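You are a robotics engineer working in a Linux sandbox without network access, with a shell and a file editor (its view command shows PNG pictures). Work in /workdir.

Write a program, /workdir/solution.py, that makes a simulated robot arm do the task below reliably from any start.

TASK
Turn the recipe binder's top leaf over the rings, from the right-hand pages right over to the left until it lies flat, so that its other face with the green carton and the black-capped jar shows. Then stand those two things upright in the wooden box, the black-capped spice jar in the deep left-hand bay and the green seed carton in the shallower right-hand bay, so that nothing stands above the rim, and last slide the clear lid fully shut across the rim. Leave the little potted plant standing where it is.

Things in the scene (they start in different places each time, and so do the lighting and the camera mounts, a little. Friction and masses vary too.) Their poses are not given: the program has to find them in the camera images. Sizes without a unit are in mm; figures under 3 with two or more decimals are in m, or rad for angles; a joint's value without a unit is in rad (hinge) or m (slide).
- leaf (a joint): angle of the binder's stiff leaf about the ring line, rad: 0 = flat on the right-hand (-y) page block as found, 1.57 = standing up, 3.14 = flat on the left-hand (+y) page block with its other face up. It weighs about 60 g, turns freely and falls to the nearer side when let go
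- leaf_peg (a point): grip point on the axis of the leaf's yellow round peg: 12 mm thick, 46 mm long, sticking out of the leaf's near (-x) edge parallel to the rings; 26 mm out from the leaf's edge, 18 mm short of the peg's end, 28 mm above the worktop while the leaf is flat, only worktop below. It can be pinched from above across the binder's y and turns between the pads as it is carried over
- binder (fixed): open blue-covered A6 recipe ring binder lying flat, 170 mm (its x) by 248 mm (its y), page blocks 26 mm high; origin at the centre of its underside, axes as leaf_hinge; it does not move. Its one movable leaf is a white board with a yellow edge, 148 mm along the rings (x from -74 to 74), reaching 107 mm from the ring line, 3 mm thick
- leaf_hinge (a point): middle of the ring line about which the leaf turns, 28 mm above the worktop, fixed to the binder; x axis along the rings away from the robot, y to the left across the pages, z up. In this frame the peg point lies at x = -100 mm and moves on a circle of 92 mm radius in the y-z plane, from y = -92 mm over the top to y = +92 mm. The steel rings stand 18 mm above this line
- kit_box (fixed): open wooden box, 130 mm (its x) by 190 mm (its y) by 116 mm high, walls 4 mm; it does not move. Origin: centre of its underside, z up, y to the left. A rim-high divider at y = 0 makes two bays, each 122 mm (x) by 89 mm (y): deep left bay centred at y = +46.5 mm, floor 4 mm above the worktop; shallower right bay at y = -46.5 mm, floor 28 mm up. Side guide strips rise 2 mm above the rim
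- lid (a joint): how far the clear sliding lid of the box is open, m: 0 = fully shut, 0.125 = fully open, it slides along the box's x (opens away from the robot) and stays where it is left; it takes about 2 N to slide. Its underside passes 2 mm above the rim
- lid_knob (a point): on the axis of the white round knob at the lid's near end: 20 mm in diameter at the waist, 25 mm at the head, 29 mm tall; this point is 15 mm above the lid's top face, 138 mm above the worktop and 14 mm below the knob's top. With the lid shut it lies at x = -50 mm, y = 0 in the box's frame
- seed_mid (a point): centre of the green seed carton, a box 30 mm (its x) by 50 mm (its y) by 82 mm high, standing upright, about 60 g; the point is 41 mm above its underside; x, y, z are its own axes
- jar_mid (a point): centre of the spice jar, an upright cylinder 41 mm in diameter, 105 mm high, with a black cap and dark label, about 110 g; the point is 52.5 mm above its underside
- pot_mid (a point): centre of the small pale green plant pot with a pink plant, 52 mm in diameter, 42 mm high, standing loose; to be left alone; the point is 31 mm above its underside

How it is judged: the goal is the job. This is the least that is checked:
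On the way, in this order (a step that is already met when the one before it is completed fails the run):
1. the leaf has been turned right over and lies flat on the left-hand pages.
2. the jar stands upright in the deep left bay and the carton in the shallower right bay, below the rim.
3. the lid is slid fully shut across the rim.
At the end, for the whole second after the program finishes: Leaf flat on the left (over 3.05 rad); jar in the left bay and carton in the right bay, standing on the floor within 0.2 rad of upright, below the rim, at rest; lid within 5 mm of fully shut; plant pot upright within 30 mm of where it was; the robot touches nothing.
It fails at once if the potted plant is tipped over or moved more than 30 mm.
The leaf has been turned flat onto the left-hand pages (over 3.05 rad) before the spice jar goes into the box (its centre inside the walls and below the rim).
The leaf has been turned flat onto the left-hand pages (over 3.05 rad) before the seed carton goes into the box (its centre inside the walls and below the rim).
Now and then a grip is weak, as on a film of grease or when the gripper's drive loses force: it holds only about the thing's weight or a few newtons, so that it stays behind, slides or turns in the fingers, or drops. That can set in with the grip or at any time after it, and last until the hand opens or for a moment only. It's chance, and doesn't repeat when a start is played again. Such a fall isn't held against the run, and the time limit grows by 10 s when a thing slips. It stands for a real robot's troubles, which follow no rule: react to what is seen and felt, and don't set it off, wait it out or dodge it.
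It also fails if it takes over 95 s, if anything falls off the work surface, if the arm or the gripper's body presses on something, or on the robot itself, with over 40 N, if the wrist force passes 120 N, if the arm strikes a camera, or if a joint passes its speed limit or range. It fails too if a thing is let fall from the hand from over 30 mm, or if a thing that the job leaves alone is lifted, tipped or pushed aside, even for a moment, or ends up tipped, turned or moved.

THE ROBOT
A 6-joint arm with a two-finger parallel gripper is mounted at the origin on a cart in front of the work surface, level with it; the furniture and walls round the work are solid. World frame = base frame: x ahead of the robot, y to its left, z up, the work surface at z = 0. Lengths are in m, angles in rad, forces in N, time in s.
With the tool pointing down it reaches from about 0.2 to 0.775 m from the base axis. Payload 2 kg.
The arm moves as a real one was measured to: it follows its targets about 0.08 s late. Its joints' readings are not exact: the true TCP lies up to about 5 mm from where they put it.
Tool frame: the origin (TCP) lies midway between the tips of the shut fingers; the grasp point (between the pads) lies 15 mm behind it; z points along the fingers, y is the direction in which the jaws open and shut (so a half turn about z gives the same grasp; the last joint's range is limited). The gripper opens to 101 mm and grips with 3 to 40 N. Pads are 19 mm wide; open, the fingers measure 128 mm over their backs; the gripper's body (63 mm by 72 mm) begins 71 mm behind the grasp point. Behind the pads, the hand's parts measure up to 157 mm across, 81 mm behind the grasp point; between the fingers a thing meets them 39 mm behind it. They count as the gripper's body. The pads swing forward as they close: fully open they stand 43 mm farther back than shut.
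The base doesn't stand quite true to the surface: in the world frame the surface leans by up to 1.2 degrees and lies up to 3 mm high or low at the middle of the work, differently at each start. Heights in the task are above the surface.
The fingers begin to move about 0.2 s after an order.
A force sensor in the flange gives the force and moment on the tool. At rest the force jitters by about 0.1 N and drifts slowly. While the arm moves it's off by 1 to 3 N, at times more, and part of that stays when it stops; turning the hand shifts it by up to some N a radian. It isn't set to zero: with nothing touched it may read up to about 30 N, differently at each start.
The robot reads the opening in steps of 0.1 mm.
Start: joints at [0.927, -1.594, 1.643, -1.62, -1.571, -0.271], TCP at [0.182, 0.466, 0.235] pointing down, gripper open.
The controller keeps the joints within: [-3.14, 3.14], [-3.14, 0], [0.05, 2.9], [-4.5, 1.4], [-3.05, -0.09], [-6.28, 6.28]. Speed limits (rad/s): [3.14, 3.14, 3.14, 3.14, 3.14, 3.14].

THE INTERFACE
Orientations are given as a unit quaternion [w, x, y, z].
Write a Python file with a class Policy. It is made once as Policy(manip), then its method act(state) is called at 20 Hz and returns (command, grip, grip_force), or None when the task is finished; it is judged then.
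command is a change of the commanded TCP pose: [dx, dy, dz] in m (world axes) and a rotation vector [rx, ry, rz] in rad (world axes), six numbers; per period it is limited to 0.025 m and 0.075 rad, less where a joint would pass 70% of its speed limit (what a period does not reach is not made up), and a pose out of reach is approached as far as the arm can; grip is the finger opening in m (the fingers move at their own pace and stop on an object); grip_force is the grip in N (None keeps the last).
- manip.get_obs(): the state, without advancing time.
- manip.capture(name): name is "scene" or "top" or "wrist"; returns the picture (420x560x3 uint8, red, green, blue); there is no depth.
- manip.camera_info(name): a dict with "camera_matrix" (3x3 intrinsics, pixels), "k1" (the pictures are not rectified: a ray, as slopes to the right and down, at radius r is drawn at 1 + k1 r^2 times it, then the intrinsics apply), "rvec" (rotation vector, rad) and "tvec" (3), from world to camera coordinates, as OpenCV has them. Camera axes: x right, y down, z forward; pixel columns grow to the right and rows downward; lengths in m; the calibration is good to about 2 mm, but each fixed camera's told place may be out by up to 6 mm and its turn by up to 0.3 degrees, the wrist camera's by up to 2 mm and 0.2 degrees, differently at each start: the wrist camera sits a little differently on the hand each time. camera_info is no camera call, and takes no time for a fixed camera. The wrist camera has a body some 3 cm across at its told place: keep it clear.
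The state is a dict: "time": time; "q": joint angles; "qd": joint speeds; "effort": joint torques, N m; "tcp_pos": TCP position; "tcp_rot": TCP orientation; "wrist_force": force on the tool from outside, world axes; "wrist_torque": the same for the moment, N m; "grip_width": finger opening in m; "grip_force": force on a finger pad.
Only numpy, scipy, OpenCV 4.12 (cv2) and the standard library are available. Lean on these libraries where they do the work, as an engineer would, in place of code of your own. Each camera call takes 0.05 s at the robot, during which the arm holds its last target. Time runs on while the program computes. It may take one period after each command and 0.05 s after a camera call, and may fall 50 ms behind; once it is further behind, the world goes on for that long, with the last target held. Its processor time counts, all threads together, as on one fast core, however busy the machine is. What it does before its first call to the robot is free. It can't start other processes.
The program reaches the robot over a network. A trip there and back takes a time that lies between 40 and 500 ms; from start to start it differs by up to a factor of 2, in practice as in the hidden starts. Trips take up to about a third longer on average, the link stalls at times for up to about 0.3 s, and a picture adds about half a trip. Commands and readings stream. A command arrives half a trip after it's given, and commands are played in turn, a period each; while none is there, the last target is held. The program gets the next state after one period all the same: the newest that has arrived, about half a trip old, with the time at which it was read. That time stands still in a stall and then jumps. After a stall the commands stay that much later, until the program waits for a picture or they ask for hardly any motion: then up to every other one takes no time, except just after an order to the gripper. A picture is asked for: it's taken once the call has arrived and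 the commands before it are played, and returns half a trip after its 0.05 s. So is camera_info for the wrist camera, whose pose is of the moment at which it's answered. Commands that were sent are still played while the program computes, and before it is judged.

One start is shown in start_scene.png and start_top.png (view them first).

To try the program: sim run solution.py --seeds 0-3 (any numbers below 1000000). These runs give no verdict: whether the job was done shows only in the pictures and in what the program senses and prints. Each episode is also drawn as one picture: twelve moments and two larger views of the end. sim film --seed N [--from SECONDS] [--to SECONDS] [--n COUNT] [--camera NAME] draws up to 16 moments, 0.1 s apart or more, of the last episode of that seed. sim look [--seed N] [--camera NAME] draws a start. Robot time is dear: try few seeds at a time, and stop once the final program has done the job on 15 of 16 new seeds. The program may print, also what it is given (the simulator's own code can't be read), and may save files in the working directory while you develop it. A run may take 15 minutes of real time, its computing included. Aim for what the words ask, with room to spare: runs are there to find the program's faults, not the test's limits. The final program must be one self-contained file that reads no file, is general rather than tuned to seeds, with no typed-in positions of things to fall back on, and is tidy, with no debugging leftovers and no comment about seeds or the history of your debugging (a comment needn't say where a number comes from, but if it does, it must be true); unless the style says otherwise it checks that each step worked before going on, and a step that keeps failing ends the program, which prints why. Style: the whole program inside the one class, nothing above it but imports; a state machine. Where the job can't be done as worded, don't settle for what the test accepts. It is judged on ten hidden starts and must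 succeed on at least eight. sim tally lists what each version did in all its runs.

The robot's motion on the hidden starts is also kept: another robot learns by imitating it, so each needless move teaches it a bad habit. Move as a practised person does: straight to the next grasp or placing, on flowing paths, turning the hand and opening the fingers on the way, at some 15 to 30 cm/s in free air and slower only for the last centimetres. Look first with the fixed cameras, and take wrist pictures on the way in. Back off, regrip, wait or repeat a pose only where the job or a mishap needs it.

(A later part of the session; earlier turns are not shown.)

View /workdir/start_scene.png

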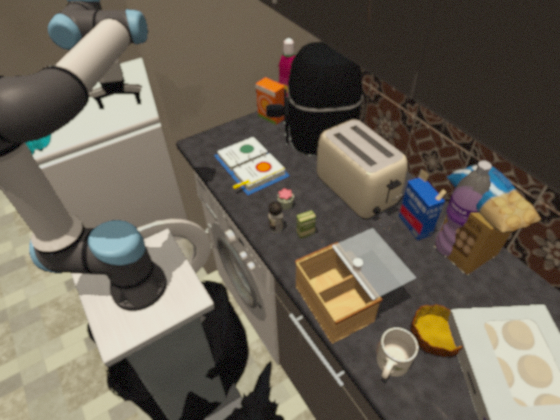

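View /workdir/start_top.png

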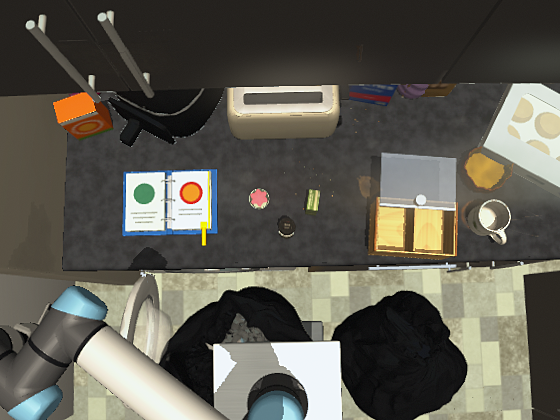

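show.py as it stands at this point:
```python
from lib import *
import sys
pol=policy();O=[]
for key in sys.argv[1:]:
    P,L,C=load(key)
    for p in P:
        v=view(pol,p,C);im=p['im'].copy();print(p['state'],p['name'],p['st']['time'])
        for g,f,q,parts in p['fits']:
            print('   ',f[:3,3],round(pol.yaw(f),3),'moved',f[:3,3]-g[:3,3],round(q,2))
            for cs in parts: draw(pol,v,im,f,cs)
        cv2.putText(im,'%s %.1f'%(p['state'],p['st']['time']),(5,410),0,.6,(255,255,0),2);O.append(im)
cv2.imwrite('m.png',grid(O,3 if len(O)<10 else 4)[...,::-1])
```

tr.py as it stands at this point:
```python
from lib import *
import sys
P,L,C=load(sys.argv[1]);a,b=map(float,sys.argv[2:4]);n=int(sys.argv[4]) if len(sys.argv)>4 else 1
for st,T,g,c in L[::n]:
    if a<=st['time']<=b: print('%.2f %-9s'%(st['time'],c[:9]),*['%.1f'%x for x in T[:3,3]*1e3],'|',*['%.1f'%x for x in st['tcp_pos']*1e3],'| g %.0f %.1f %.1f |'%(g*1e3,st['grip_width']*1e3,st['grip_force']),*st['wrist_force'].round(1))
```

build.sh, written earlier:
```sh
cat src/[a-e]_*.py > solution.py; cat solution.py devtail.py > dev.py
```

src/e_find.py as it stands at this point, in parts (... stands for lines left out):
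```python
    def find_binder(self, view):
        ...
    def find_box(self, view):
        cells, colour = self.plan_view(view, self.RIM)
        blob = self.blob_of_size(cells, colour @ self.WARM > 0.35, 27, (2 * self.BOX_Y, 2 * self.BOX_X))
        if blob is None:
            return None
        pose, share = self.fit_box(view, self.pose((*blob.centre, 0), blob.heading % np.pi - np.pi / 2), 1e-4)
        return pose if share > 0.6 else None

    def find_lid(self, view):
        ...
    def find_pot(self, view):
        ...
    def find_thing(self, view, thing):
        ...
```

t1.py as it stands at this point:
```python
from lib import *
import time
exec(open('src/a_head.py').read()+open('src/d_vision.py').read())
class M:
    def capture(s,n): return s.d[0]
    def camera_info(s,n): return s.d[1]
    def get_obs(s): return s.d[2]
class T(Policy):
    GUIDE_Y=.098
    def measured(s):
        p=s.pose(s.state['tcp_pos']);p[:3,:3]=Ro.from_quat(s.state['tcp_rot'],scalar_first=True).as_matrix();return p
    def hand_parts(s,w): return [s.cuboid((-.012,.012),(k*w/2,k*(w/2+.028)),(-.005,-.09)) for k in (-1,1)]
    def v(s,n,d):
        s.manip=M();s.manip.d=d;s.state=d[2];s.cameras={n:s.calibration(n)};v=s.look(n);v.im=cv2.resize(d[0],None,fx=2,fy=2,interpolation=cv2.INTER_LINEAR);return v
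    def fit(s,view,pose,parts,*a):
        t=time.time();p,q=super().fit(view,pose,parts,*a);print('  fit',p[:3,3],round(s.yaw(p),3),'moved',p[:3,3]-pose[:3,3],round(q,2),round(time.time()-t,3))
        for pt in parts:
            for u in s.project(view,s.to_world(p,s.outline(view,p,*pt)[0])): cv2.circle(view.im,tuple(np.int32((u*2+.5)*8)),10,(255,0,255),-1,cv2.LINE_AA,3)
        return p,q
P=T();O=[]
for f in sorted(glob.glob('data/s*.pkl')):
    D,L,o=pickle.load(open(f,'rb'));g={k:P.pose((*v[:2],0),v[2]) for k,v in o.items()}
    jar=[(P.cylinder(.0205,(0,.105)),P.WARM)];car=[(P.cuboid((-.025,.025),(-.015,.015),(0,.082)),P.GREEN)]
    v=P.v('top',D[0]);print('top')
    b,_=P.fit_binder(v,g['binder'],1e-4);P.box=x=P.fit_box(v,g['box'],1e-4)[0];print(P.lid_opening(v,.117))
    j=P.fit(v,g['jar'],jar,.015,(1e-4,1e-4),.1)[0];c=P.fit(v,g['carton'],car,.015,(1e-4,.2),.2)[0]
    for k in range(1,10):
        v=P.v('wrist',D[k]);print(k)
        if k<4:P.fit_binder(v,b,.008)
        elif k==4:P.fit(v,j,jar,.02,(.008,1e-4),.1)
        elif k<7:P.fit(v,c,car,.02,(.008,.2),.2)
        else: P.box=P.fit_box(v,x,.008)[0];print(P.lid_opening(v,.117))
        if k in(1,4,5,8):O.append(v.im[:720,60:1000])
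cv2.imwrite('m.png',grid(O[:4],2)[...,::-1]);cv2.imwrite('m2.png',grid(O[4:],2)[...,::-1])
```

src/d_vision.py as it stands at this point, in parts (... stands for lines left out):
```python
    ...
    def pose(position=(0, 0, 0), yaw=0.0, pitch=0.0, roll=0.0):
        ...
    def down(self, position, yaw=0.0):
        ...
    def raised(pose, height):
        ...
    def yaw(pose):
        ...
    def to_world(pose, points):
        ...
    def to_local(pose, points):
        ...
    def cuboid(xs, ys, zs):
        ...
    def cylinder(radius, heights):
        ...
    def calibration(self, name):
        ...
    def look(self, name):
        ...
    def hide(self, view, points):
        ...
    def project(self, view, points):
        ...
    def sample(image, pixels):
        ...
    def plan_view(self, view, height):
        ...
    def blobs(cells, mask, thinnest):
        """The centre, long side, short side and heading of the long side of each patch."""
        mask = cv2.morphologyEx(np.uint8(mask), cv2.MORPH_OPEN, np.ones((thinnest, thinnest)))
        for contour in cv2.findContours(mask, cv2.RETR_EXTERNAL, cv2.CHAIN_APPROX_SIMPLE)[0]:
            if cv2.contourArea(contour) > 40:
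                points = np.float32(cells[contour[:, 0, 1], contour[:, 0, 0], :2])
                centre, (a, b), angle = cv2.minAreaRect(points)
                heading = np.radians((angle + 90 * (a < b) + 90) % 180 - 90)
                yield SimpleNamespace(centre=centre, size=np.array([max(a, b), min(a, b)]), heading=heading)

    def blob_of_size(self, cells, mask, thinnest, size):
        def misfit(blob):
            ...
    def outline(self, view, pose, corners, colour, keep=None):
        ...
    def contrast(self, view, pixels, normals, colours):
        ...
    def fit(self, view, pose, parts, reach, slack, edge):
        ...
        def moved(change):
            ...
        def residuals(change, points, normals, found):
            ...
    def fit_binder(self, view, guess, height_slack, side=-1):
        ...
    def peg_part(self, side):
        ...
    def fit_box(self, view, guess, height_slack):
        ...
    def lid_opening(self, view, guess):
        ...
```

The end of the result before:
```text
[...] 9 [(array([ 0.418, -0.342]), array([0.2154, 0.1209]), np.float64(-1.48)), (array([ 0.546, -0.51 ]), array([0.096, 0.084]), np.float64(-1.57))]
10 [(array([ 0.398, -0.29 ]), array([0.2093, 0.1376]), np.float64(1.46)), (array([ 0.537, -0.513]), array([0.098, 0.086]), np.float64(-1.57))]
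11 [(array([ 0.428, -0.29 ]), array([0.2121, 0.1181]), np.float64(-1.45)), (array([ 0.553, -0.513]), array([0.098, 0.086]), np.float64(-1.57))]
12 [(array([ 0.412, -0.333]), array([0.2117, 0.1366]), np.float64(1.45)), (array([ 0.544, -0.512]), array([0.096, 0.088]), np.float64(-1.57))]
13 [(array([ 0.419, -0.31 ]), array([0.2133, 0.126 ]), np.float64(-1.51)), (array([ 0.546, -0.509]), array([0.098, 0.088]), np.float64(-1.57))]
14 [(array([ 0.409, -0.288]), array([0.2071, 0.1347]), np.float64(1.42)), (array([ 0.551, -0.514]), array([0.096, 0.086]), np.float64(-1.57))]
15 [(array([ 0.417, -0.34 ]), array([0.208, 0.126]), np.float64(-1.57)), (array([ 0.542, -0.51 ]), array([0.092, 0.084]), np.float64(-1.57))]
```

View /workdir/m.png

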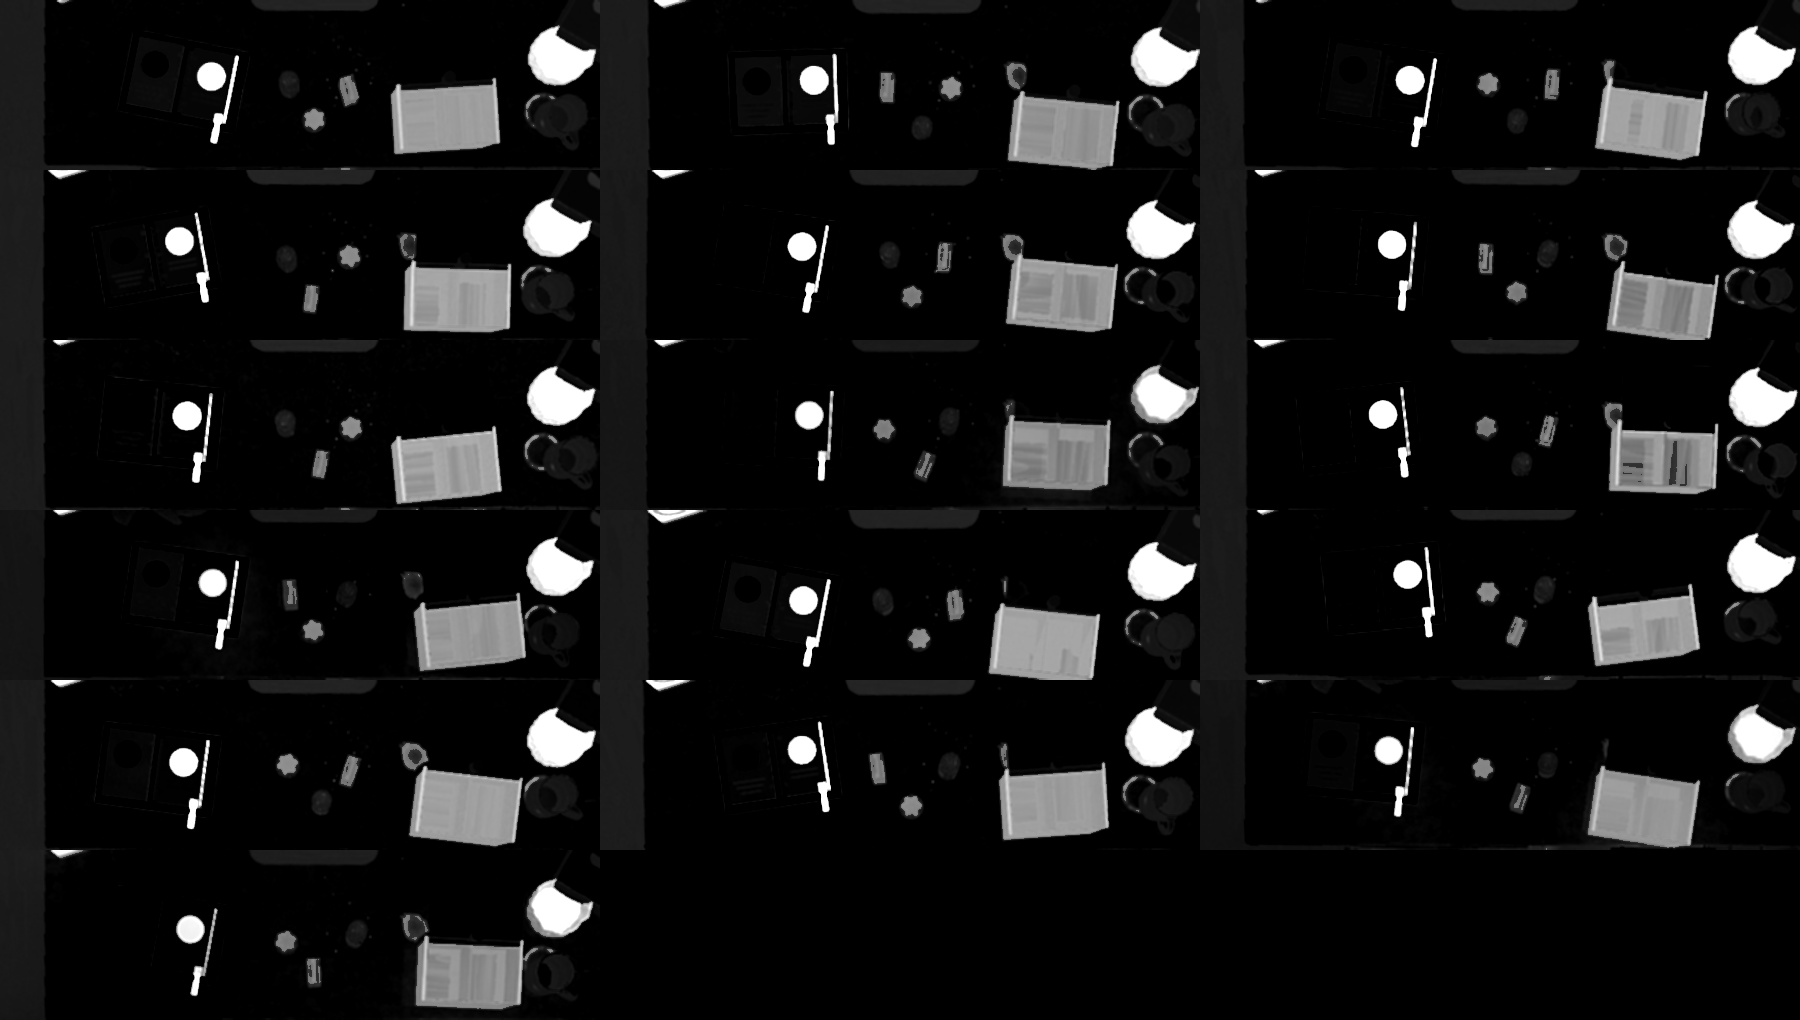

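```bash
cd /workdir; python3 - <<'E'
import re
def sub(f,a,b):
    s=open(f).read();assert a in s,a;open(f,'w').write(s.replace(a,b))
sub('src/e_find.py',"        blob = self.blob_of_size(cells, colour @ self.WARM > 0.35, 27,","        wood = ndimage.binary_fill_holes(colour @ self.WARM > 0.3)\n        blob = self.blob_of_size(cells, wood, 31,")
sub('src/d_vision.py',"        mask = cv2.morphologyEx(np.uint8(mask), cv2.MORPH_OPEN, np.ones((thinnest, thinnest)))","        disc = cv2.getStructuringElement(cv2.MORPH_ELLIPSE, (thinnest, thinnest))\n        mask = cv2.morphologyEx(np.uint8(mask), cv2.MORPH_OPEN, disc)")
E
sh build.sh; sim run dev.py --seeds 0
```

```text
seed 0: ran (28.91 s, 0.17 s of it while the program computed)
  peaks (forces smoothed over 0.04 s; joint_speed as a share of its limit): {'wrist_N': 44.71, 'joint_speed': 0.23}
  printed:
    key 56528
    lid -0.0025295538896083075
    survey 0.1, pinch_peg 0.4, turn_leaf 4.7, approach 6.3, grasp 8.1, carry 9.3, set_down 11.7, approach 13.8, grasp 16.0, carry 17.2, set_down 19.4, check_box 21.9, shut_lid 23.3
seed 0 drawn, picture: /workdir/pics/film_19_0.png
1 run
```

View /workdir/pics/film_19_0.png

```bash
cd /workdir; python3 show.py 56528; python3 tr.py 56528 3.6 28 2
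```

View /workdir/m.png

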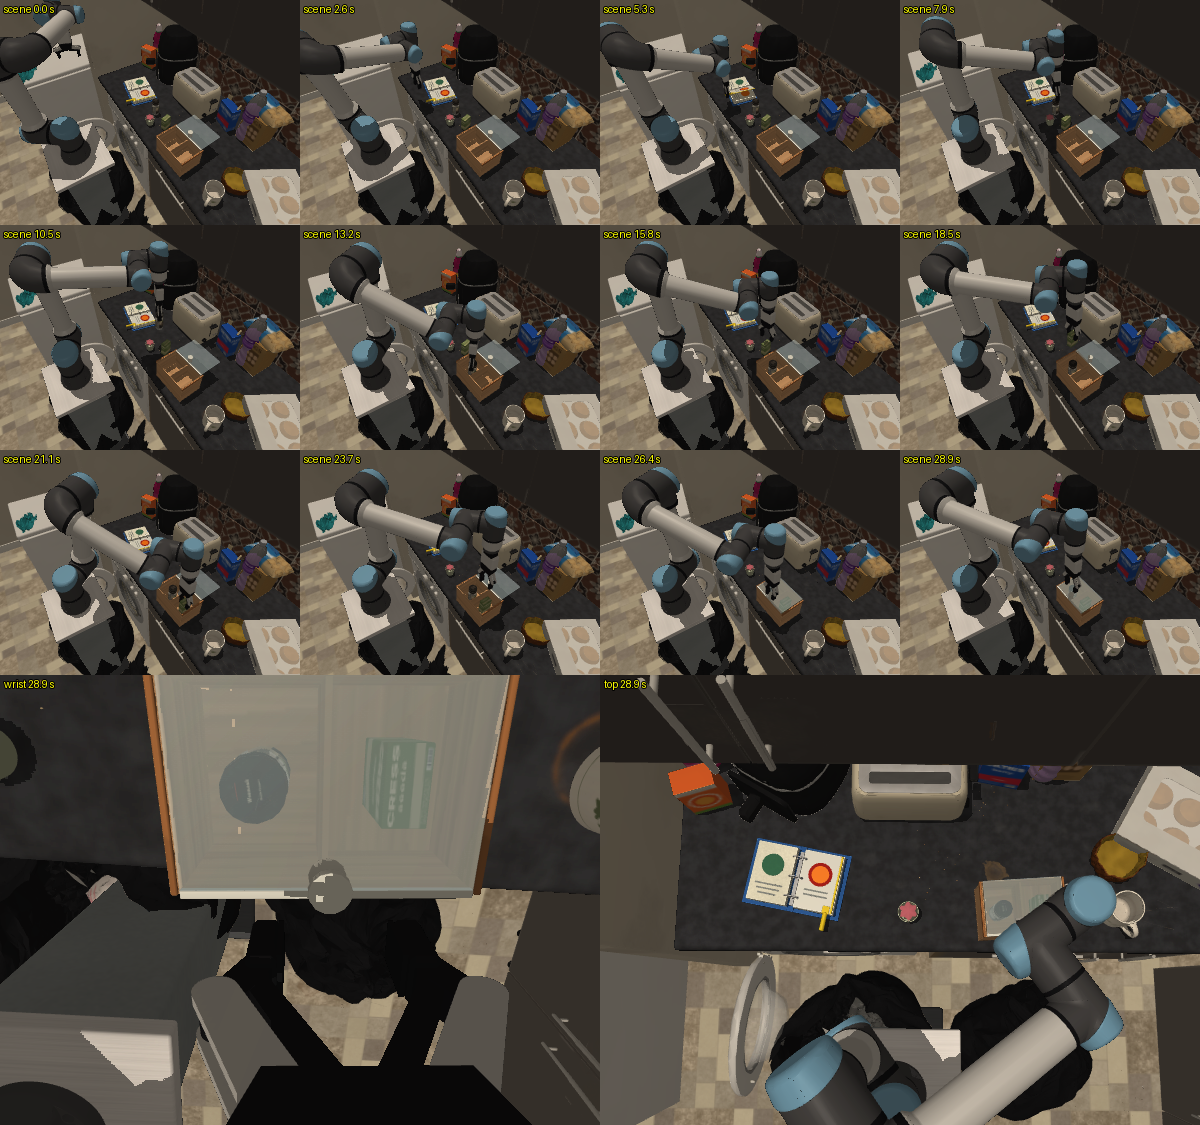

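```text
survey top 0.4417
    [0.5272 0.2526 0.    ] -0.193 moved [-0.0028 -0.014   0.    ] 1.0
    [ 0.4409 -0.2976  0.    ] 0.067 moved [ 0.01   -0.0055  0.    ] 1.0
    [ 0.509  -0.2935  0.152 ] 0.067 moved [-0.0018 -0.0005 -0.    ] 0.96
    [0.5587 0.3064 0.041 ] 1.447 moved [ 0.0027  0.0004 -0.    ] 0.61
    [0.4523 0.1843 0.041 ] -0.11 moved [0.0103 0.0163 0.    ] 0.48
    [ 0.4999 -0.1027  0.041 ] 1.844 moved [-0.0011  0.     -0.    ] 1.0
    [0.5099 0.022  0.0525] 1.583 moved [-0.0031 -0.     -0.    ] 1.0
    [ 0.4479 -0.5109  0.0525] 1.982 moved [ 0.0075 -0.0304  0.    ] 0.4
    [ 0.3188 -0.5227  0.0525] -0.01 moved [-0.0152 -0.0127  0.    ] 0.37
    [ 0.318  -0.5655  0.0525] -0.001 moved [-0.016   0.0075 -0.    ] 0.31
pinch_peg wrist 3.2917
    [0.5196 0.2517 0.0066] -0.191 moved [-0.0076 -0.0009  0.0066] 0.99
approach wrist 8.1083
    [0.5026 0.0223 0.0547] 1.601 moved [-0.0073  0.0003  0.0022] 0.7
carry wrist 11.6833
    [ 0.4399 -0.2962  0.0063] 0.066 moved [-0.001   0.0013  0.0063] 1.0
approach wrist 16.0167
    [ 0.4923 -0.1046  0.0415] 1.864 moved [-0.0076 -0.0019  0.0005] 0.87
carry wrist 19.425
    [ 0.4394 -0.2986  0.0064] 0.069 moved [-0.0004 -0.0023  0.0001] 1.0
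check_box wrist 23.3417
    [ 0.4401 -0.2968  0.0058] 0.07 moved [ 0.0007  0.0017 -0.0006] 1.0
    [ 0.5046 -0.2929  0.1578] 0.07 moved [-0.0036 -0.0008 -0.    ] 0.84
shut_lid wrist 27.5
    [ 0.3878 -0.3015  0.1578] 0.07 moved [-0.0025 -0.0012 -0.    ] 0.72
3.60 pinch_peg 402.5 180.9 55.3 | 409.3 181.9 101.8 | g 36 36.0 0.0 | 10.7 3.7 -17.4
3.70 pinch_peg 402.0 180.8 38.5 | 408.2 181.8 94.5 | g 36 36.0 0.0 | 11.4 3.3 -16.2
3.80 pinch_peg 402.0 180.8 28.4 | 405.8 181.4 79.2 | g 36 36.0 0.0 | 11.7 3.2 -15.8
3.89 pinch_peg 402.0 180.8 20.7 | 403.1 181.0 60.0 | g 36 36.0 0.0 | 11.1 3.7 -18.5
3.99 pinch_peg 402.0 180.8 19.6 | 401.8 180.8 42.9 | g 0 36.0 0.0 | 10.6 4.3 -18.5
4.09 pinch_peg 402.0 180.8 19.6 | 401.9 180.8 32.5 | g 0 36.0 0.0 | 11.2 3.5 -17.2
4.19 pinch_peg 402.0 180.8 19.6 | 401.8 180.8 23.6 | g 0 36.0 0.0 | 11.3 3.0 -17.8
4.29 pinch_peg 402.0 180.8 19.6 | 401.8 180.8 19.8 | g 0 36.0 0.0 | 11.0 3.6 -17.9
4.40 pinch_peg 402.0 180.8 19.6 | 401.9 180.8 19.6 | g 0 36.0 0.0 | 10.7 3.6 -17.5
4.47 pinch_peg 402.0 180.8 19.6 | 401.9 180.8 19.6 | g 0 30.9 0.0 | 10.9 3.6 -18.0
4.60 pinch_peg 402.0 180.8 19.6 | 401.9 180.8 19.6 | g 0 14.1 0.0 | 11.2 3.6 -17.7
4.69 turn_leaf 402.0 181.1 24.0 | 402.1 181.1 19.7 | g 0 11.3 11.6 | 10.7 6.0 -15.7
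4.78 turn_leaf 402.3 182.6 37.1 | 402.0 181.1 19.7 | g 0 11.3 11.6 | 10.7 6.0 -16.0
4.87 turn_leaf 403.3 187.6 54.1 | 402.1 181.1 19.8 | g 0 11.3 11.6 | 10.7 6.0 -15.7
4.99 turn_leaf 404.8 195.6 69.8 | 401.9 181.2 21.9 | g 0 11.3 11.3 | 13.3 5.4 -19.7
5.09 turn_leaf 407.0 206.5 83.7 | 401.9 181.8 30.9 | g 0 11.3 11.0 | 11.8 2.9 -21.6
5.20 turn_leaf 409.5 219.9 95.1 | 402.6 185.2 47.9 | g 0 11.3 11.0 | 7.4 -4.7 -18.4
5.29 turn_leaf 412.5 235.1 103.8 | 403.6 190.7 62.8 | g 0 11.3 11.4 | 2.5 -12.2 -12.0
5.40 turn_leaf 415.7 251.7 109.3 | 405.5 200.5 78.7 | g 0 12.7 11.6 | -4.6 -16.9 -4.0
5.49 turn_leaf 419.1 269.0 111.4 | 407.7 212.0 90.3 | g 0 17.0 10.8 | -5.8 -16.2 2.4
5.58 turn_leaf 419.1 269.0 111.4 | 411.2 226.6 99.9 | g 0 11.1 14.6 | 6.2 1.1 -7.9
5.70 turn_leaf 419.1 269.0 111.4 | 414.9 245.6 107.8 | g 0 11.4 8.8 | 10.8 1.0 -14.2
5.79 turn_leaf 419.1 269.0 111.4 | 417.9 261.2 110.9 | g 0 11.4 8.7 | 11.4 2.1 -15.2
5.90 turn_leaf 419.1 269.0 111.4 | 419.3 268.6 111.6 | g 36 11.4 8.7 | 12.8 1.5 -15.8
5.98 turn_leaf 419.1 269.0 111.4 | 419.4 268.9 111.6 | g 36 11.4 8.7 | 12.6 1.4 -15.8
6.09 turn_leaf 419.1 269.0 111.4 | 419.3 268.8 111.6 | g 36 11.4 8.7 | 12.8 1.4 -16.3
6.20 turn_leaf 419.1 269.0 111.4 | 419.4 268.8 111.6 | g 36 11.4 8.7 | 12.7 1.7 -16.2
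6.30 approach  419.1 269.0 112.8 | 419.3 268.8 111.6 | g 36 13.6 0.0 | 10.8 2.9 -17.7
6.39 approach  419.1 269.0 121.1 | 419.1 269.0 111.4 | g 36 25.0 0.0 | 11.3 3.0 -17.4
6.49 approach  420.8 264.1 129.7 | 419.1 269.0 111.4 | g 36 35.7 0.0 | 11.4 3.3 -17.6
6.60 approach  426.7 248.1 133.7 | 418.9 268.9 112.5 | g 63 36.0 0.0 | 11.0 3.0 -18.3
6.69 approach  435.6 224.1 135.0 | 418.9 268.8 118.5 | g 63 36.0 0.0 | 12.2 3.9 -18.2
6.79 approach  445.0 198.4 135.0 | 420.4 265.7 127.6 | g 63 36.0 0.0 | 10.3 4.9 -17.5
6.89 approach  454.5 172.7 135.0 | 425.1 253.0 132.8 | g 63 36.0 0.0 | 10.7 4.2 -15.8
6.99 approach  463.9 147.1 135.0 | 432.6 232.7 134.8 | g 63 36.0 2.0 | 8.8 6.5 -15.9
7.05 approach  473.4 121.4 135.0 | 433.9 219.2 133.5 | g 63 41.0 20.7 | -45.0 13.4 -11.5
7.18 approach  482.8 95.7 135.0 | 450.5 184.0 135.0 | g 63 57.9 0.0 | 10.5 4.3 -16.6
7.29 approach  492.3 70.0 135.0 | 460.8 156.0 135.0 | g 63 62.9 0.0 | 10.0 3.3 -18.2
7.38 approach  501.0 46.2 134.9 | 469.4 132.5 135.0 | g 63 62.9 0.0 | 11.0 3.7 -17.3
7.50 approach  507.0 30.0 134.6 | 480.5 102.5 135.0 | g 63 62.9 0.0 | 10.9 3.7 -17.2
7.60 approach  509.9 22.2 134.0 | 489.9 76.9 135.0 | g 63 62.9 0.0 | 11.1 3.6 -18.2
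7.70 approach  509.9 22.0 132.7 | 498.9 52.4 135.0 | g 63 62.9 0.0 | 11.1 2.9 -18.4
7.80 grasp     509.6 22.0 131.7 | 505.5 34.0 134.7 | g 63 62.9 0.0 | 11.6 2.6 -17.4
8.23 grasp     507.0 22.1 123.6 | 509.9 22.0 132.7 | g 63 62.9 0.0 | 11.1 3.2 -17.1
8.32 grasp     503.4 22.3 107.0 | 509.9 22.0 132.7 | g 63 62.9 0.0 | 10.9 2.8 -17.3
8.43 grasp     502.6 22.3 89.5 | 509.7 22.0 131.8 | g 63 62.9 0.0 | 10.8 2.6 -16.5
8.53 grasp     502.6 22.3 79.2 | 508.2 22.0 126.6 | g 63 62.9 0.0 | 11.6 3.6 -16.4
8.62 grasp     502.6 22.3 74.9 | 505.5 22.1 116.2 | g 63 62.9 0.0 | 11.2 1.5 -16.8
8.74 grasp     502.6 22.3 74.9 | 502.7 22.3 93.9 | g 0 62.9 0.0 | 11.5 2.9 -17.8
8.82 grasp     502.6 22.3 74.9 | 502.5 22.4 84.3 | g 0 62.9 0.0 | 10.7 3.3 -18.5
8.93 grasp     502.6 22.3 74.9 | 502.4 22.4 75.9 | g 0 62.9 0.0 | 10.2 2.7 -17.9
9.03 grasp     502.6 22.3 74.9 | 502.5 22.4 74.8 | g 0 62.9 0.0 | 10.9 2.3 -16.9
9.14 grasp     502.6 22.3 74.9 | 502.6 22.3 74.9 | g 0 59.0 0.0 | 10.8 2.7 -17.2
9.23 grasp     502.6 22.3 74.9 | 502.6 22.3 74.9 | g 0 47.4 0.0 | 10.7 2.5 -17.3
9.33 carry     502.6 22.3 76.7 | 502.8 22.4 75.2 | g 0 39.9 23.8 | 10.7 3.2 -14.9
9.43 carry     502.6 22.3 84.8 | 502.8 22.4 75.2 | g 0 39.9 23.8 | 11.0 3.2 -14.3
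9.53 carry     502.6 22.3 102.1 | 502.8 22.4 75.2 | g 0 39.9 23.8 | 11.1 3.1 -14.5
9.62 carry     502.6 22.3 127.7 | 502.5 22.4 75.5 | g 0 39.9 23.8 | 11.3 2.8 -19.0
9.74 carry     502.6 22.3 155.3 | 502.2 22.4 80.5 | g 0 39.9 23.8 | 10.8 2.9 -20.6
9.80 carry     502.4 21.3 182.8 | 502.2 22.4 87.2 | g 0 39.9 23.8 | 11.3 3.1 -20.4
9.93 carry     500.2 12.5 204.5 | 502.3 22.4 111.8 | g 0 39.9 23.8 | 10.9 3.3 -21.2
10.03 carry     495.8 -5.0 216.3 | 502.6 22.3 140.9 | g 0 39.9 23.8 | 11.6 4.7 -20.8
10.14 carry     489.6 -29.6 218.7 | 502.6 21.9 170.8 | g 0 39.9 23.8 | 11.3 4.3 -20.5
10.23 carry     483.3 -54.4 218.7 | 501.6 17.4 194.0 | g 0 39.9 23.8 | 10.0 4.9 -18.0
10.30 carry     477.1 -79.3 218.7 | 499.8 9.7 206.3 | g 0 39.9 23.7 | 11.6 4.0 -17.5
10.43 carry     470.9 -104.2 218.7 | 493.6 -15.0 217.7 | g 0 40.0 18.9 | 11.7 3.5 -17.8
10.52 carry     464.6 -129.1 218.7 | 487.7 -37.5 218.7 | g 0 40.0 18.6 | 11.2 2.0 -19.0
10.62 carry     458.4 -154.0 218.7 | 480.9 -64.5 218.7 | g 0 40.0 18.6 | 12.0 1.4 -18.8
10.74 carry     452.1 -178.8 218.7 | 473.6 -93.5 218.6 | g 0 40.0 18.6 | 11.6 1.0 -18.6
10.81 carry     445.9 -203.7 218.7 | 469.4 -110.1 218.6 | g 0 40.0 18.6 | 10.0 0.5 -18.8
10.94 carry     440.1 -226.8 218.7 | 461.1 -143.3 218.6 | g 0 40.0 18.6 | 11.4 0.7 -19.4
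11.02 carry     436.1 -242.6 218.7 | 456.4 -161.9 218.6 | g 0 40.0 18.6 | 11.1 0.6 -18.5
11.13 carry     434.3 -249.9 218.7 | 449.1 -190.9 218.6 | g 0 40.0 18.6 | 10.1 0.3 -18.6
11.24 carry     433.9 -251.4 218.7 | 442.5 -217.2 218.6 | g 0 40.0 18.6 | 10.0 0.6 -19.2
11.34 set_down  433.9 -251.4 217.6 | 437.7 -236.2 218.6 | g 0 40.0 18.6 | 9.6 0.0 -19.4
11.80 set_down  433.6 -251.1 208.8 | 433.8 -251.4 218.6 | g 0 40.0 18.6 | 10.6 0.6 -18.8
11.91 set_down  433.2 -250.5 191.5 | 433.8 -251.4 218.6 | g 0 40.0 18.6 | 10.3 0.4 -18.5
11.99 set_down  433.0 -250.2 171.8 | 433.8 -251.4 217.2 | g 0 40.0 18.6 | 10.4 0.3 -18.2
12.11 set_down  432.9 -250.1 152.0 | 433.8 -251.2 209.3 | g 0 40.0 18.6 | 10.5 -0.2 -17.1
12.20 set_down  432.9 -250.1 132.2 | 433.4 -250.7 194.8 | g 0 40.0 18.6 | 10.2 -0.6 -17.0
12.30 set_down  432.9 -250.1 112.4 | 433.1 -250.3 175.2 | g 0 40.0 18.6 | 9.7 0.3 -19.1
12.41 set_down  432.9 -250.1 95.9 | 432.9 -250.1 153.8 | g 0 40.0 18.6 | 9.4 0.7 -19.2
12.51 set_down  432.9 -250.1 88.1 | 432.9 -250.1 136.7 | g 0 40.0 17.8 | 9.7 1.3 -18.5
12.61 set_down  432.9 -250.1 85.9 | 432.9 -250.1 117.6 | g 0 40.0 17.8 | 9.7 0.9 -18.7
12.71 set_down  432.9 -250.1 83.9 | 432.7 -249.9 99.8 | g 0 40.0 17.8 | 10.0 -0.7 -19.3
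12.78 set_down  432.9 -250.1 81.9 | 432.6 -249.8 92.0 | g 0 39.8 27.2 | 10.1 0.3 -20.3
12.91 set_down  432.9 -250.1 80.0 | 432.7 -249.9 86.3 | g 0 39.8 27.2 | 10.0 -0.4 -18.9
13.00 set_down  432.9 -250.1 78.0 | 432.8 -250.0 84.4 | g 0 39.8 27.2 | 10.4 -0.3 -18.5
13.08 set_down  432.9 -250.1 76.0 | 432.8 -250.0 82.8 | g 0 39.8 27.2 | 10.6 0.2 -18.1
13.21 set_down  432.9 -250.1 75.0 | 432.8 -250.0 80.4 | g 0 39.8 27.2 | 10.2 -0.3 -18.6
13.30 set_down  432.9 -250.1 75.0 | 432.8 -250.0 78.6 | g 0 39.8 27.2 | 10.2 -0.6 -19.2
13.41 set_down  432.9 -250.1 75.0 | 433.5 -250.8 77.9 | g 50 39.8 30.5 | 3.5 5.4 16.4
13.49 set_down  432.9 -250.1 75.0 | 434.0 -251.2 77.8 | g 50 39.8 31.6 | 1.2 7.5 27.2
13.58 set_down  432.9 -250.1 75.0 | 434.1 -251.3 77.7 | g 50 39.8 31.6 | 2.9 6.7 25.3
13.70 set_down  432.9 -250.1 75.0 | 434.2 -251.3 77.7 | g 50 39.8 31.6 | 2.8 6.4 24.9
13.79 approach  432.9 -250.1 76.6 | 433.9 -251.1 77.3 | g 50 41.9 0.0 | 9.5 -0.8 -17.3
13.91 approach  432.9 -250.1 84.8 | 432.9 -250.1 75.1 | g 50 49.8 0.0 | 9.9 0.2 -16.8
14.00 approach  432.9 -250.1 102.1 | 432.9 -250.1 75.0 | g 50 49.8 0.0 | 9.9 0.3 -17.0
14.11 approach  433.8 -248.1 120.2 | 432.8 -250.0 75.7 | g 52 49.8 0.0 | 9.9 0.2 -17.5
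14.18 approach  437.4 -240.1 131.2 | 432.7 -249.9 79.2 | g 52 49.8 0.0 | 9.9 0.0 -18.4
14.28 approach  443.3 -227.3 135.0 | 432.7 -249.9 91.2 | g 52 49.8 0.0 | 10.3 -0.1 -18.9
14.41 approach  449.3 -213.9 135.0 | 433.5 -249.1 114.3 | g 52 49.8 0.0 | 10.6 -1.0 -17.3
14.49 approach  455.4 -200.5 135.0 | 435.6 -244.7 126.0 | g 52 51.1 0.0 | 9.9 0.0 -16.9
14.60 approach  461.5 -187.2 135.0 | 440.9 -233.1 133.9 | g 52 52.0 0.0 | 10.3 0.6 -16.8
14.71 approach  467.6 -173.8 135.0 | 447.3 -218.6 135.1 | g 52 52.0 0.0 | 10.2 0.8 -17.3
14.80 approach  473.7 -160.4 135.0 | 452.9 -206.3 135.0 | g 52 52.0 0.0 | 10.5 1.4 -16.8
14.90 approach  479.8 -147.0 135.0 | 458.9 -192.9 135.0 | g 52 52.0 0.0 | 9.9 1.6 -18.1
15.01 approach  485.8 -133.7 135.0 | 465.5 -178.4 135.0 | g 52 52.0 0.0 | 10.3 2.1 -17.9
15.11 approach  491.9 -120.3 134.7 | 471.6 -165.0 135.0 | g 52 52.0 0.0 | 10.5 4.1 -16.8
15.21 approach  496.9 -109.4 132.4 | 477.7 -151.7 135.0 | g 52 52.0 0.0 | 10.4 3.8 -17.4
15.31 approach  499.6 -103.3 126.9 | 483.8 -138.3 135.0 | g 52 52.0 0.0 | 9.8 4.8 -18.3
15.37 approach  499.9 -102.7 116.4 | 487.3 -130.5 135.0 | g 52 52.0 0.0 | 11.0 4.5 -17.8
15.49 approach  499.9 -102.7 112.0 | 494.5 -114.8 133.8 | g 52 52.0 0.0 | 10.2 6.0 -16.6
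15.60 approach  499.9 -102.7 112.0 | 498.7 -105.6 129.5 | g 52 52.0 0.0 | 11.0 6.4 -16.5
16.07 grasp     498.6 -103.0 107.9 | 499.9 -102.7 112.0 | g 52 52.0 0.0 | 10.3 6.9 -17.3
16.15 grasp     494.9 -103.9 95.5 | 499.9 -102.7 112.0 | g 52 52.0 0.0 | 10.1 7.0 -17.1
16.28 grasp     492.4 -104.6 75.7 | 499.8 -102.8 111.7 | g 52 52.0 0.0 | 9.9 7.0 -17.2
16.38 grasp     492.3 -104.6 61.8 | 498.9 -103.1 108.1 | g 52 52.0 0.0 | 10.4 6.3 -16.4
16.40 grasp     492.3 -104.6 53.7 | 498.2 -103.3 106.2 | g 52 52.0 0.0 | 9.5 6.0 -17.5
16.53 grasp     492.3 -104.6 52.5 | 494.6 -104.3 90.7 | g 0 52.0 0.0 | 9.7 7.5 -15.7
16.68 grasp     492.3 -104.6 52.5 | 492.4 -104.6 70.3 | g 0 52.0 0.0 | 10.1 7.2 -16.5
16.77 grasp     492.3 -104.6 52.5 | 492.2 -104.5 58.9 | g 0 52.0 0.0 | 10.0 6.9 -17.6
16.88 grasp     492.3 -104.6 52.5 | 492.1 -104.5 53.0 | g 0 52.0 0.0 | 11.0 6.5 -17.4
16.93 grasp     492.3 -104.6 52.5 | 492.1 -104.5 52.5 | g 0 52.0 0.0 | 10.8 6.4 -17.2
17.08 grasp     492.3 -104.6 52.5 | 492.3 -104.6 52.5 | g 0 45.9 0.0 | 10.6 6.6 -17.0
17.17 grasp     492.3 -104.6 52.5 | 492.3 -104.6 52.6 | g 0 35.4 0.0 | 10.4 6.5 -17.0
17.27 carry     492.3 -104.6 56.9 | 492.4 -104.6 52.7 | g 0 29.7 24.0 | 10.8 6.5 -15.3
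17.38 carry     492.3 -104.6 69.8 | 492.4 -104.6 52.7 | g 0 29.7 24.0 | 10.6 6.4 -15.3
17.48 carry     492.3 -104.6 91.3 | 492.4 -104.6 52.7 | g 0 29.7 24.0 | 10.5 6.5 -15.5
17.58 carry     492.3 -104.6 118.5 | 492.1 -104.5 54.1 | g 0 29.7 23.7 | 10.1 7.1 -19.4
17.68 carry     492.3 -104.6 145.9 | 491.9 -104.4 61.5 | g 0 29.7 23.7 | 9.3 7.7 -19.8
17.77 carry     491.8 -106.7 173.0 | 492.0 -104.4 76.1 | g 0 29.7 23.7 | 10.0 7.4 -20.3
17.86 carry     489.4 -117.4 192.7 | 492.1 -104.5 95.4 | g 0 29.7 23.7 | 10.7 7.6 -19.8
17.95 carry     485.0 -137.3 202.8 | 492.3 -104.6 120.3 | g 0 29.7 23.7 | 9.9 8.7 -17.7
18.08 carry     479.2 -163.2 204.3 | 492.3 -105.1 156.9 | g 0 29.7 23.7 | 10.8 8.0 -18.8
18.16 carry     473.4 -189.2 204.3 | 491.7 -108.5 176.1 | g 0 29.7 23.7 | 10.0 7.9 -18.5
18.27 carry     467.6 -215.2 204.3 | 488.4 -123.5 196.4 | g 0 29.7 23.7 | 10.9 8.1 -17.3
18.38 carry     461.8 -241.2 204.3 | 483.5 -145.8 203.6 | g 0 29.7 23.7 | 11.5 8.3 -16.1
18.46 carry     456.0 -267.2 204.3 | 478.5 -167.2 204.3 | g 0 29.7 23.7 | 10.3 6.7 -18.3
18.58 carry     450.1 -293.2 204.3 | 471.2 -199.7 204.3 | g 0 29.7 23.7 | 10.0 7.3 -18.1
18.68 carry     444.8 -317.3 204.3 | 465.3 -225.7 204.2 | g 0 29.7 23.7 | 9.9 6.9 -18.5
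18.77 carry     441.1 -333.7 204.3 | 460.0 -249.5 204.2 | g 0 29.7 23.7 | 11.0 6.3 -17.3
18.88 carry     439.4 -341.3 204.3 | 454.2 -275.5 204.2 | g 0 29.7 23.7 | 10.8 7.7 -18.7
18.98 carry     439.1 -342.9 204.3 | 448.4 -301.3 204.2 | g 0 29.7 23.7 | 9.8 5.3 -19.2
19.06 set_down  439.0 -343.0 203.1 | 444.2 -319.8 204.2 | g 0 29.7 23.7 | 10.2 4.4 -18.0
19.52 set_down  439.0 -343.7 194.3 | 439.0 -342.9 204.2 | g 0 29.7 23.7 | 11.0 5.5 -18.6
19.59 set_down  438.8 -344.7 176.8 | 439.0 -342.9 204.2 | g 0 29.7 23.7 | 10.7 5.8 -18.6
19.72 set_down  438.8 -345.1 156.9 | 439.1 -343.0 202.9 | g 0 29.7 23.7 | 10.5 5.6 -17.2
19.82 set_down  438.8 -345.2 137.0 | 439.1 -343.8 195.0 | g 0 29.7 23.7 | 10.4 4.9 -16.5
19.91 set_down  438.8 -345.2 117.0 | 439.0 -344.7 180.2 | g 0 29.7 23.7 | 10.6 4.8 -17.4
19.98 set_down  438.8 -345.2 100.0 | 438.9 -345.0 167.1 | g 0 29.7 23.7 | 11.1 4.4 -17.9
20.12 set_down  438.8 -345.2 91.7 | 438.8 -345.2 138.8 | g 0 29.7 23.7 | 11.2 5.1 -18.1
20.21 set_down  438.8 -345.2 89.5 | 438.8 -345.2 120.6 | g 0 29.7 23.7 | 10.1 5.3 -17.6
20.29 set_down  438.8 -345.2 87.5 | 438.6 -345.1 105.4 | g 0 29.7 23.7 | 11.0 5.6 -18.5
20.41 set_down  438.8 -345.2 85.5 | 438.5 -344.9 92.9 | g 0 29.7 23.7 | 10.7 5.9 -19.1
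20.52 set_down  438.8 -345.2 83.5 | 438.7 -345.1 89.8 | g 0 29.7 23.7 | 11.2 5.1 -17.8
20.62 set_down  438.8 -345.2 81.5 | 438.7 -345.1 88.0 | g 0 29.7 23.7 | 11.1 5.6 -18.4
20.73 set_down  438.8 -345.2 79.5 | 438.7 -345.2 86.1 | g 0 29.7 23.7 | 10.7 5.8 -18.2
20.82 set_down  438.8 -345.2 78.4 | 438.7 -345.2 84.1 | g 0 29.7 23.7 | 10.5 5.1 -17.6
20.92 set_down  438.8 -345.2 78.4 | 438.7 -345.1 82.3 | g 0 29.7 23.7 | 10.3 5.5 -18.5
21.02 set_down  438.8 -345.2 78.4 | 438.7 -345.2 80.2 | g 0 29.7 23.7 | 10.7 5.8 -17.9
21.11 set_down  438.8 -345.2 78.4 | 438.7 -345.1 78.9 | g 0 29.7 23.7 | 11.1 5.3 -17.6
21.23 set_down  438.8 -345.2 78.4 | 438.8 -345.2 78.5 | g 0 29.7 24.0 | 10.8 5.9 -15.2
21.32 set_down  438.8 -345.2 78.4 | 438.8 -345.2 78.5 | g 0 29.7 24.0 | 10.7 6.0 -15.6
21.42 set_down  438.8 -345.2 78.4 | 438.8 -345.2 78.5 | g 40 29.7 24.0 | 10.3 6.2 -15.4
21.52 set_down  438.8 -345.2 78.4 | 438.8 -345.2 78.5 | g 40 29.7 24.0 | 10.6 6.4 -15.4
21.62 set_down  438.8 -345.2 78.4 | 438.8 -345.2 78.5 | g 40 29.7 24.0 | 10.4 6.1 -15.4
21.73 set_down  438.8 -345.2 78.4 | 438.8 -345.2 78.5 | g 40 29.7 24.0 | 10.6 6.1 -15.2
21.79 set_down  438.8 -345.2 78.4 | 438.7 -345.2 78.5 | g 40 29.7 24.0 | 10.6 6.3 -15.4
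21.92 check_box 438.8 -345.2 82.5 | 438.8 -345.2 78.4 | g 40 39.6 0.0 | 10.7 5.5 -16.6
22.01 check_box 438.8 -345.2 94.6 | 438.8 -345.2 78.4 | g 40 39.6 0.0 | 10.8 5.6 -16.7
22.11 check_box 438.8 -345.2 114.8 | 438.7 -345.2 78.4 | g 45 39.6 0.0 | 10.9 5.5 -16.9
22.15 check_box 438.8 -345.2 141.0 | 438.7 -345.1 78.5 | g 45 39.6 0.0 | 10.6 5.7 -17.4
22.15 check_box 439.3 -344.0 166.7 | 438.7 -345.1 78.5 | g 45 39.6 0.0 | 10.6 5.7 -17.4
22.41 check_box 441.1 -339.8 184.8 | 439.0 -345.5 94.5 | g 45 39.6 0.0 | 11.2 5.6 -17.4
22.52 check_box 444.6 -331.9 191.4 | 438.4 -344.8 97.5 | g 45 39.6 0.0 | 10.7 6.7 -20.1
22.62 check_box 449.1 -321.5 191.4 | 438.6 -345.0 118.7 | g 45 39.6 0.0 | 9.7 4.6 -18.6
22.73 check_box 450.8 -317.8 191.4 | 438.9 -345.1 145.0 | g 45 42.7 0.0 | 9.8 4.9 -16.6
22.80 check_box 450.8 -317.8 191.4 | 439.4 -344.2 163.9 | g 45 45.0 0.0 | 10.4 5.5 -17.7
23.38 shut_lid  454.3 -316.1 191.1 | 450.8 -317.8 191.4 | g 45 45.0 0.0 | 10.5 5.3 -17.5
23.50 shut_lid  465.0 -311.1 190.2 | 450.8 -317.8 191.4 | g 45 45.0 0.0 | 10.6 5.4 -17.4
23.56 shut_lid  482.8 -302.6 188.5 | 450.8 -317.8 191.4 | g 45 45.0 0.0 | 10.4 5.2 -17.3
23.67 shut_lid  497.9 -295.5 181.2 | 453.3 -316.7 191.2 | g 45 45.0 0.0 | 8.6 4.9 -17.6
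23.79 shut_lid  504.2 -292.5 167.0 | 465.4 -311.0 190.2 | g 45 45.0 0.0 | 10.7 5.7 -16.8
23.90 shut_lid  504.5 -292.3 150.6 | 478.6 -304.8 188.9 | g 45 45.0 0.0 | 10.2 5.4 -17.1
23.98 shut_lid  504.5 -292.3 140.8 | 492.0 -298.6 184.9 | g 45 45.0 0.0 | 12.1 5.2 -16.0
24.06 shut_lid  504.5 -292.3 136.8 | 500.3 -294.5 177.1 | g 45 45.0 0.0 | 11.0 6.0 -17.3
24.06 shut_lid  504.5 -292.3 136.8 | 500.3 -294.5 177.1 | g 0 45.0 0.0 | 11.0 6.0 -17.3
24.27 shut_lid  504.5 -292.3 136.8 | 504.2 -292.0 146.6 | g 0 45.0 0.0 | 11.1 5.3 -18.8
24.38 shut_lid  504.5 -292.3 136.8 | 504.4 -292.2 145.1 | g 0 45.0 0.0 | 10.9 5.2 -17.0
24.50 shut_lid  504.5 -292.3 136.8 | 504.7 -292.5 141.8 | g 0 45.0 0.0 | 10.5 5.0 -17.3
24.60 shut_lid  504.5 -292.3 136.8 | 504.4 -292.3 137.2 | g 0 45.0 0.0 | 10.9 5.7 -17.3
24.65 shut_lid  504.5 -292.3 136.8 | 504.4 -292.2 136.8 | g 0 45.0 0.0 | 10.5 5.6 -17.0
24.77 shut_lid  504.5 -292.3 136.8 | 504.5 -292.3 136.8 | g 0 43.0 0.0 | 10.5 5.5 -17.2
24.89 shut_lid  504.5 -292.3 136.8 | 504.5 -292.3 136.8 | g 0 27.3 0.0 | 10.7 5.8 -17.2
24.98 shut_lid  500.1 -292.6 136.8 | 504.6 -293.0 137.1 | g 0 24.1 9.7 | 11.4 0.9 -16.0
25.08 shut_lid  486.7 -293.6 136.8 | 504.6 -293.0 137.1 | g 0 24.1 9.7 | 11.1 1.4 -16.3
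25.17 shut_lid  468.9 -294.8 136.8 | 504.6 -293.1 137.2 | g 0 24.1 9.7 | 11.3 1.3 -16.3
25.29 shut_lid  451.0 -296.1 136.8 | 504.4 -293.1 137.2 | g 0 24.1 9.7 | 13.5 1.0 -16.3
25.38 shut_lid  433.2 -297.3 136.8 | 501.6 -293.3 137.1 | g 0 24.1 9.7 | 14.3 0.6 -17.4
25.49 shut_lid  415.3 -298.6 136.8 | 489.4 -294.1 137.1 | g 0 24.1 9.6 | 15.5 0.9 -17.7
25.58 shut_lid  401.5 -299.5 136.8 | 473.8 -295.2 137.0 | g 0 24.1 9.6 | 15.4 -0.7 -20.2
25.70 shut_lid  391.7 -300.2 136.8 | 452.9 -296.7 137.0 | g 0 24.1 9.5 | 13.0 -1.4 -20.4
25.78 shut_lid  387.2 -300.5 136.8 | 437.9 -297.8 136.9 | g 0 24.1 9.5 | 14.0 -0.6 -22.0
25.78 shut_lid  387.2 -300.5 136.8 | 437.9 -297.8 136.9 | g 45 24.1 9.5 | 14.0 -0.6 -22.0
26.00 shut_lid  387.2 -300.5 136.8 | 402.9 -300.2 136.8 | g 45 24.1 9.5 | 12.9 -2.5 -24.1
26.10 shut_lid  387.2 -300.5 136.8 | 393.3 -300.9 136.8 | g 45 24.1 9.5 | 13.2 -3.3 -23.5
26.15 shut_lid  387.2 -300.5 136.8 | 390.4 -301.1 136.8 | g 45 24.1 9.5 | 13.1 -3.6 -25.1
26.29 shut_lid  387.2 -300.5 136.8 | 387.3 -301.4 136.8 | g 45 24.1 9.5 | 14.5 -3.1 -25.3
26.40 shut_lid  387.2 -300.5 137.8 | 387.2 -301.1 136.8 | g 45 27.1 0.0 | 11.1 5.4 -17.6
26.48 shut_lid  387.2 -300.5 145.7 | 387.2 -300.6 136.8 | g 45 36.5 0.0 | 10.8 5.0 -17.4
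26.55 shut_lid  387.2 -300.5 161.6 | 387.2 -300.5 136.8 | g 45 44.7 0.0 | 11.0 4.9 -17.7
26.68 shut_lid  387.2 -300.5 180.9 | 387.2 -300.5 136.8 | g 45 45.0 0.0 | 10.8 5.2 -17.6
26.79 shut_lid  387.2 -300.5 192.8 | 387.2 -300.5 137.1 | g 45 45.0 0.0 | 10.7 5.1 -18.3
26.89 shut_lid  387.2 -300.5 196.8 | 387.1 -300.3 141.8 | g 45 45.0 0.0 | 10.8 6.3 -19.1
26.92 shut_lid  387.2 -300.5 196.8 | 387.1 -300.3 144.2 | g 45 45.0 0.0 | 10.8 5.8 -19.3
```

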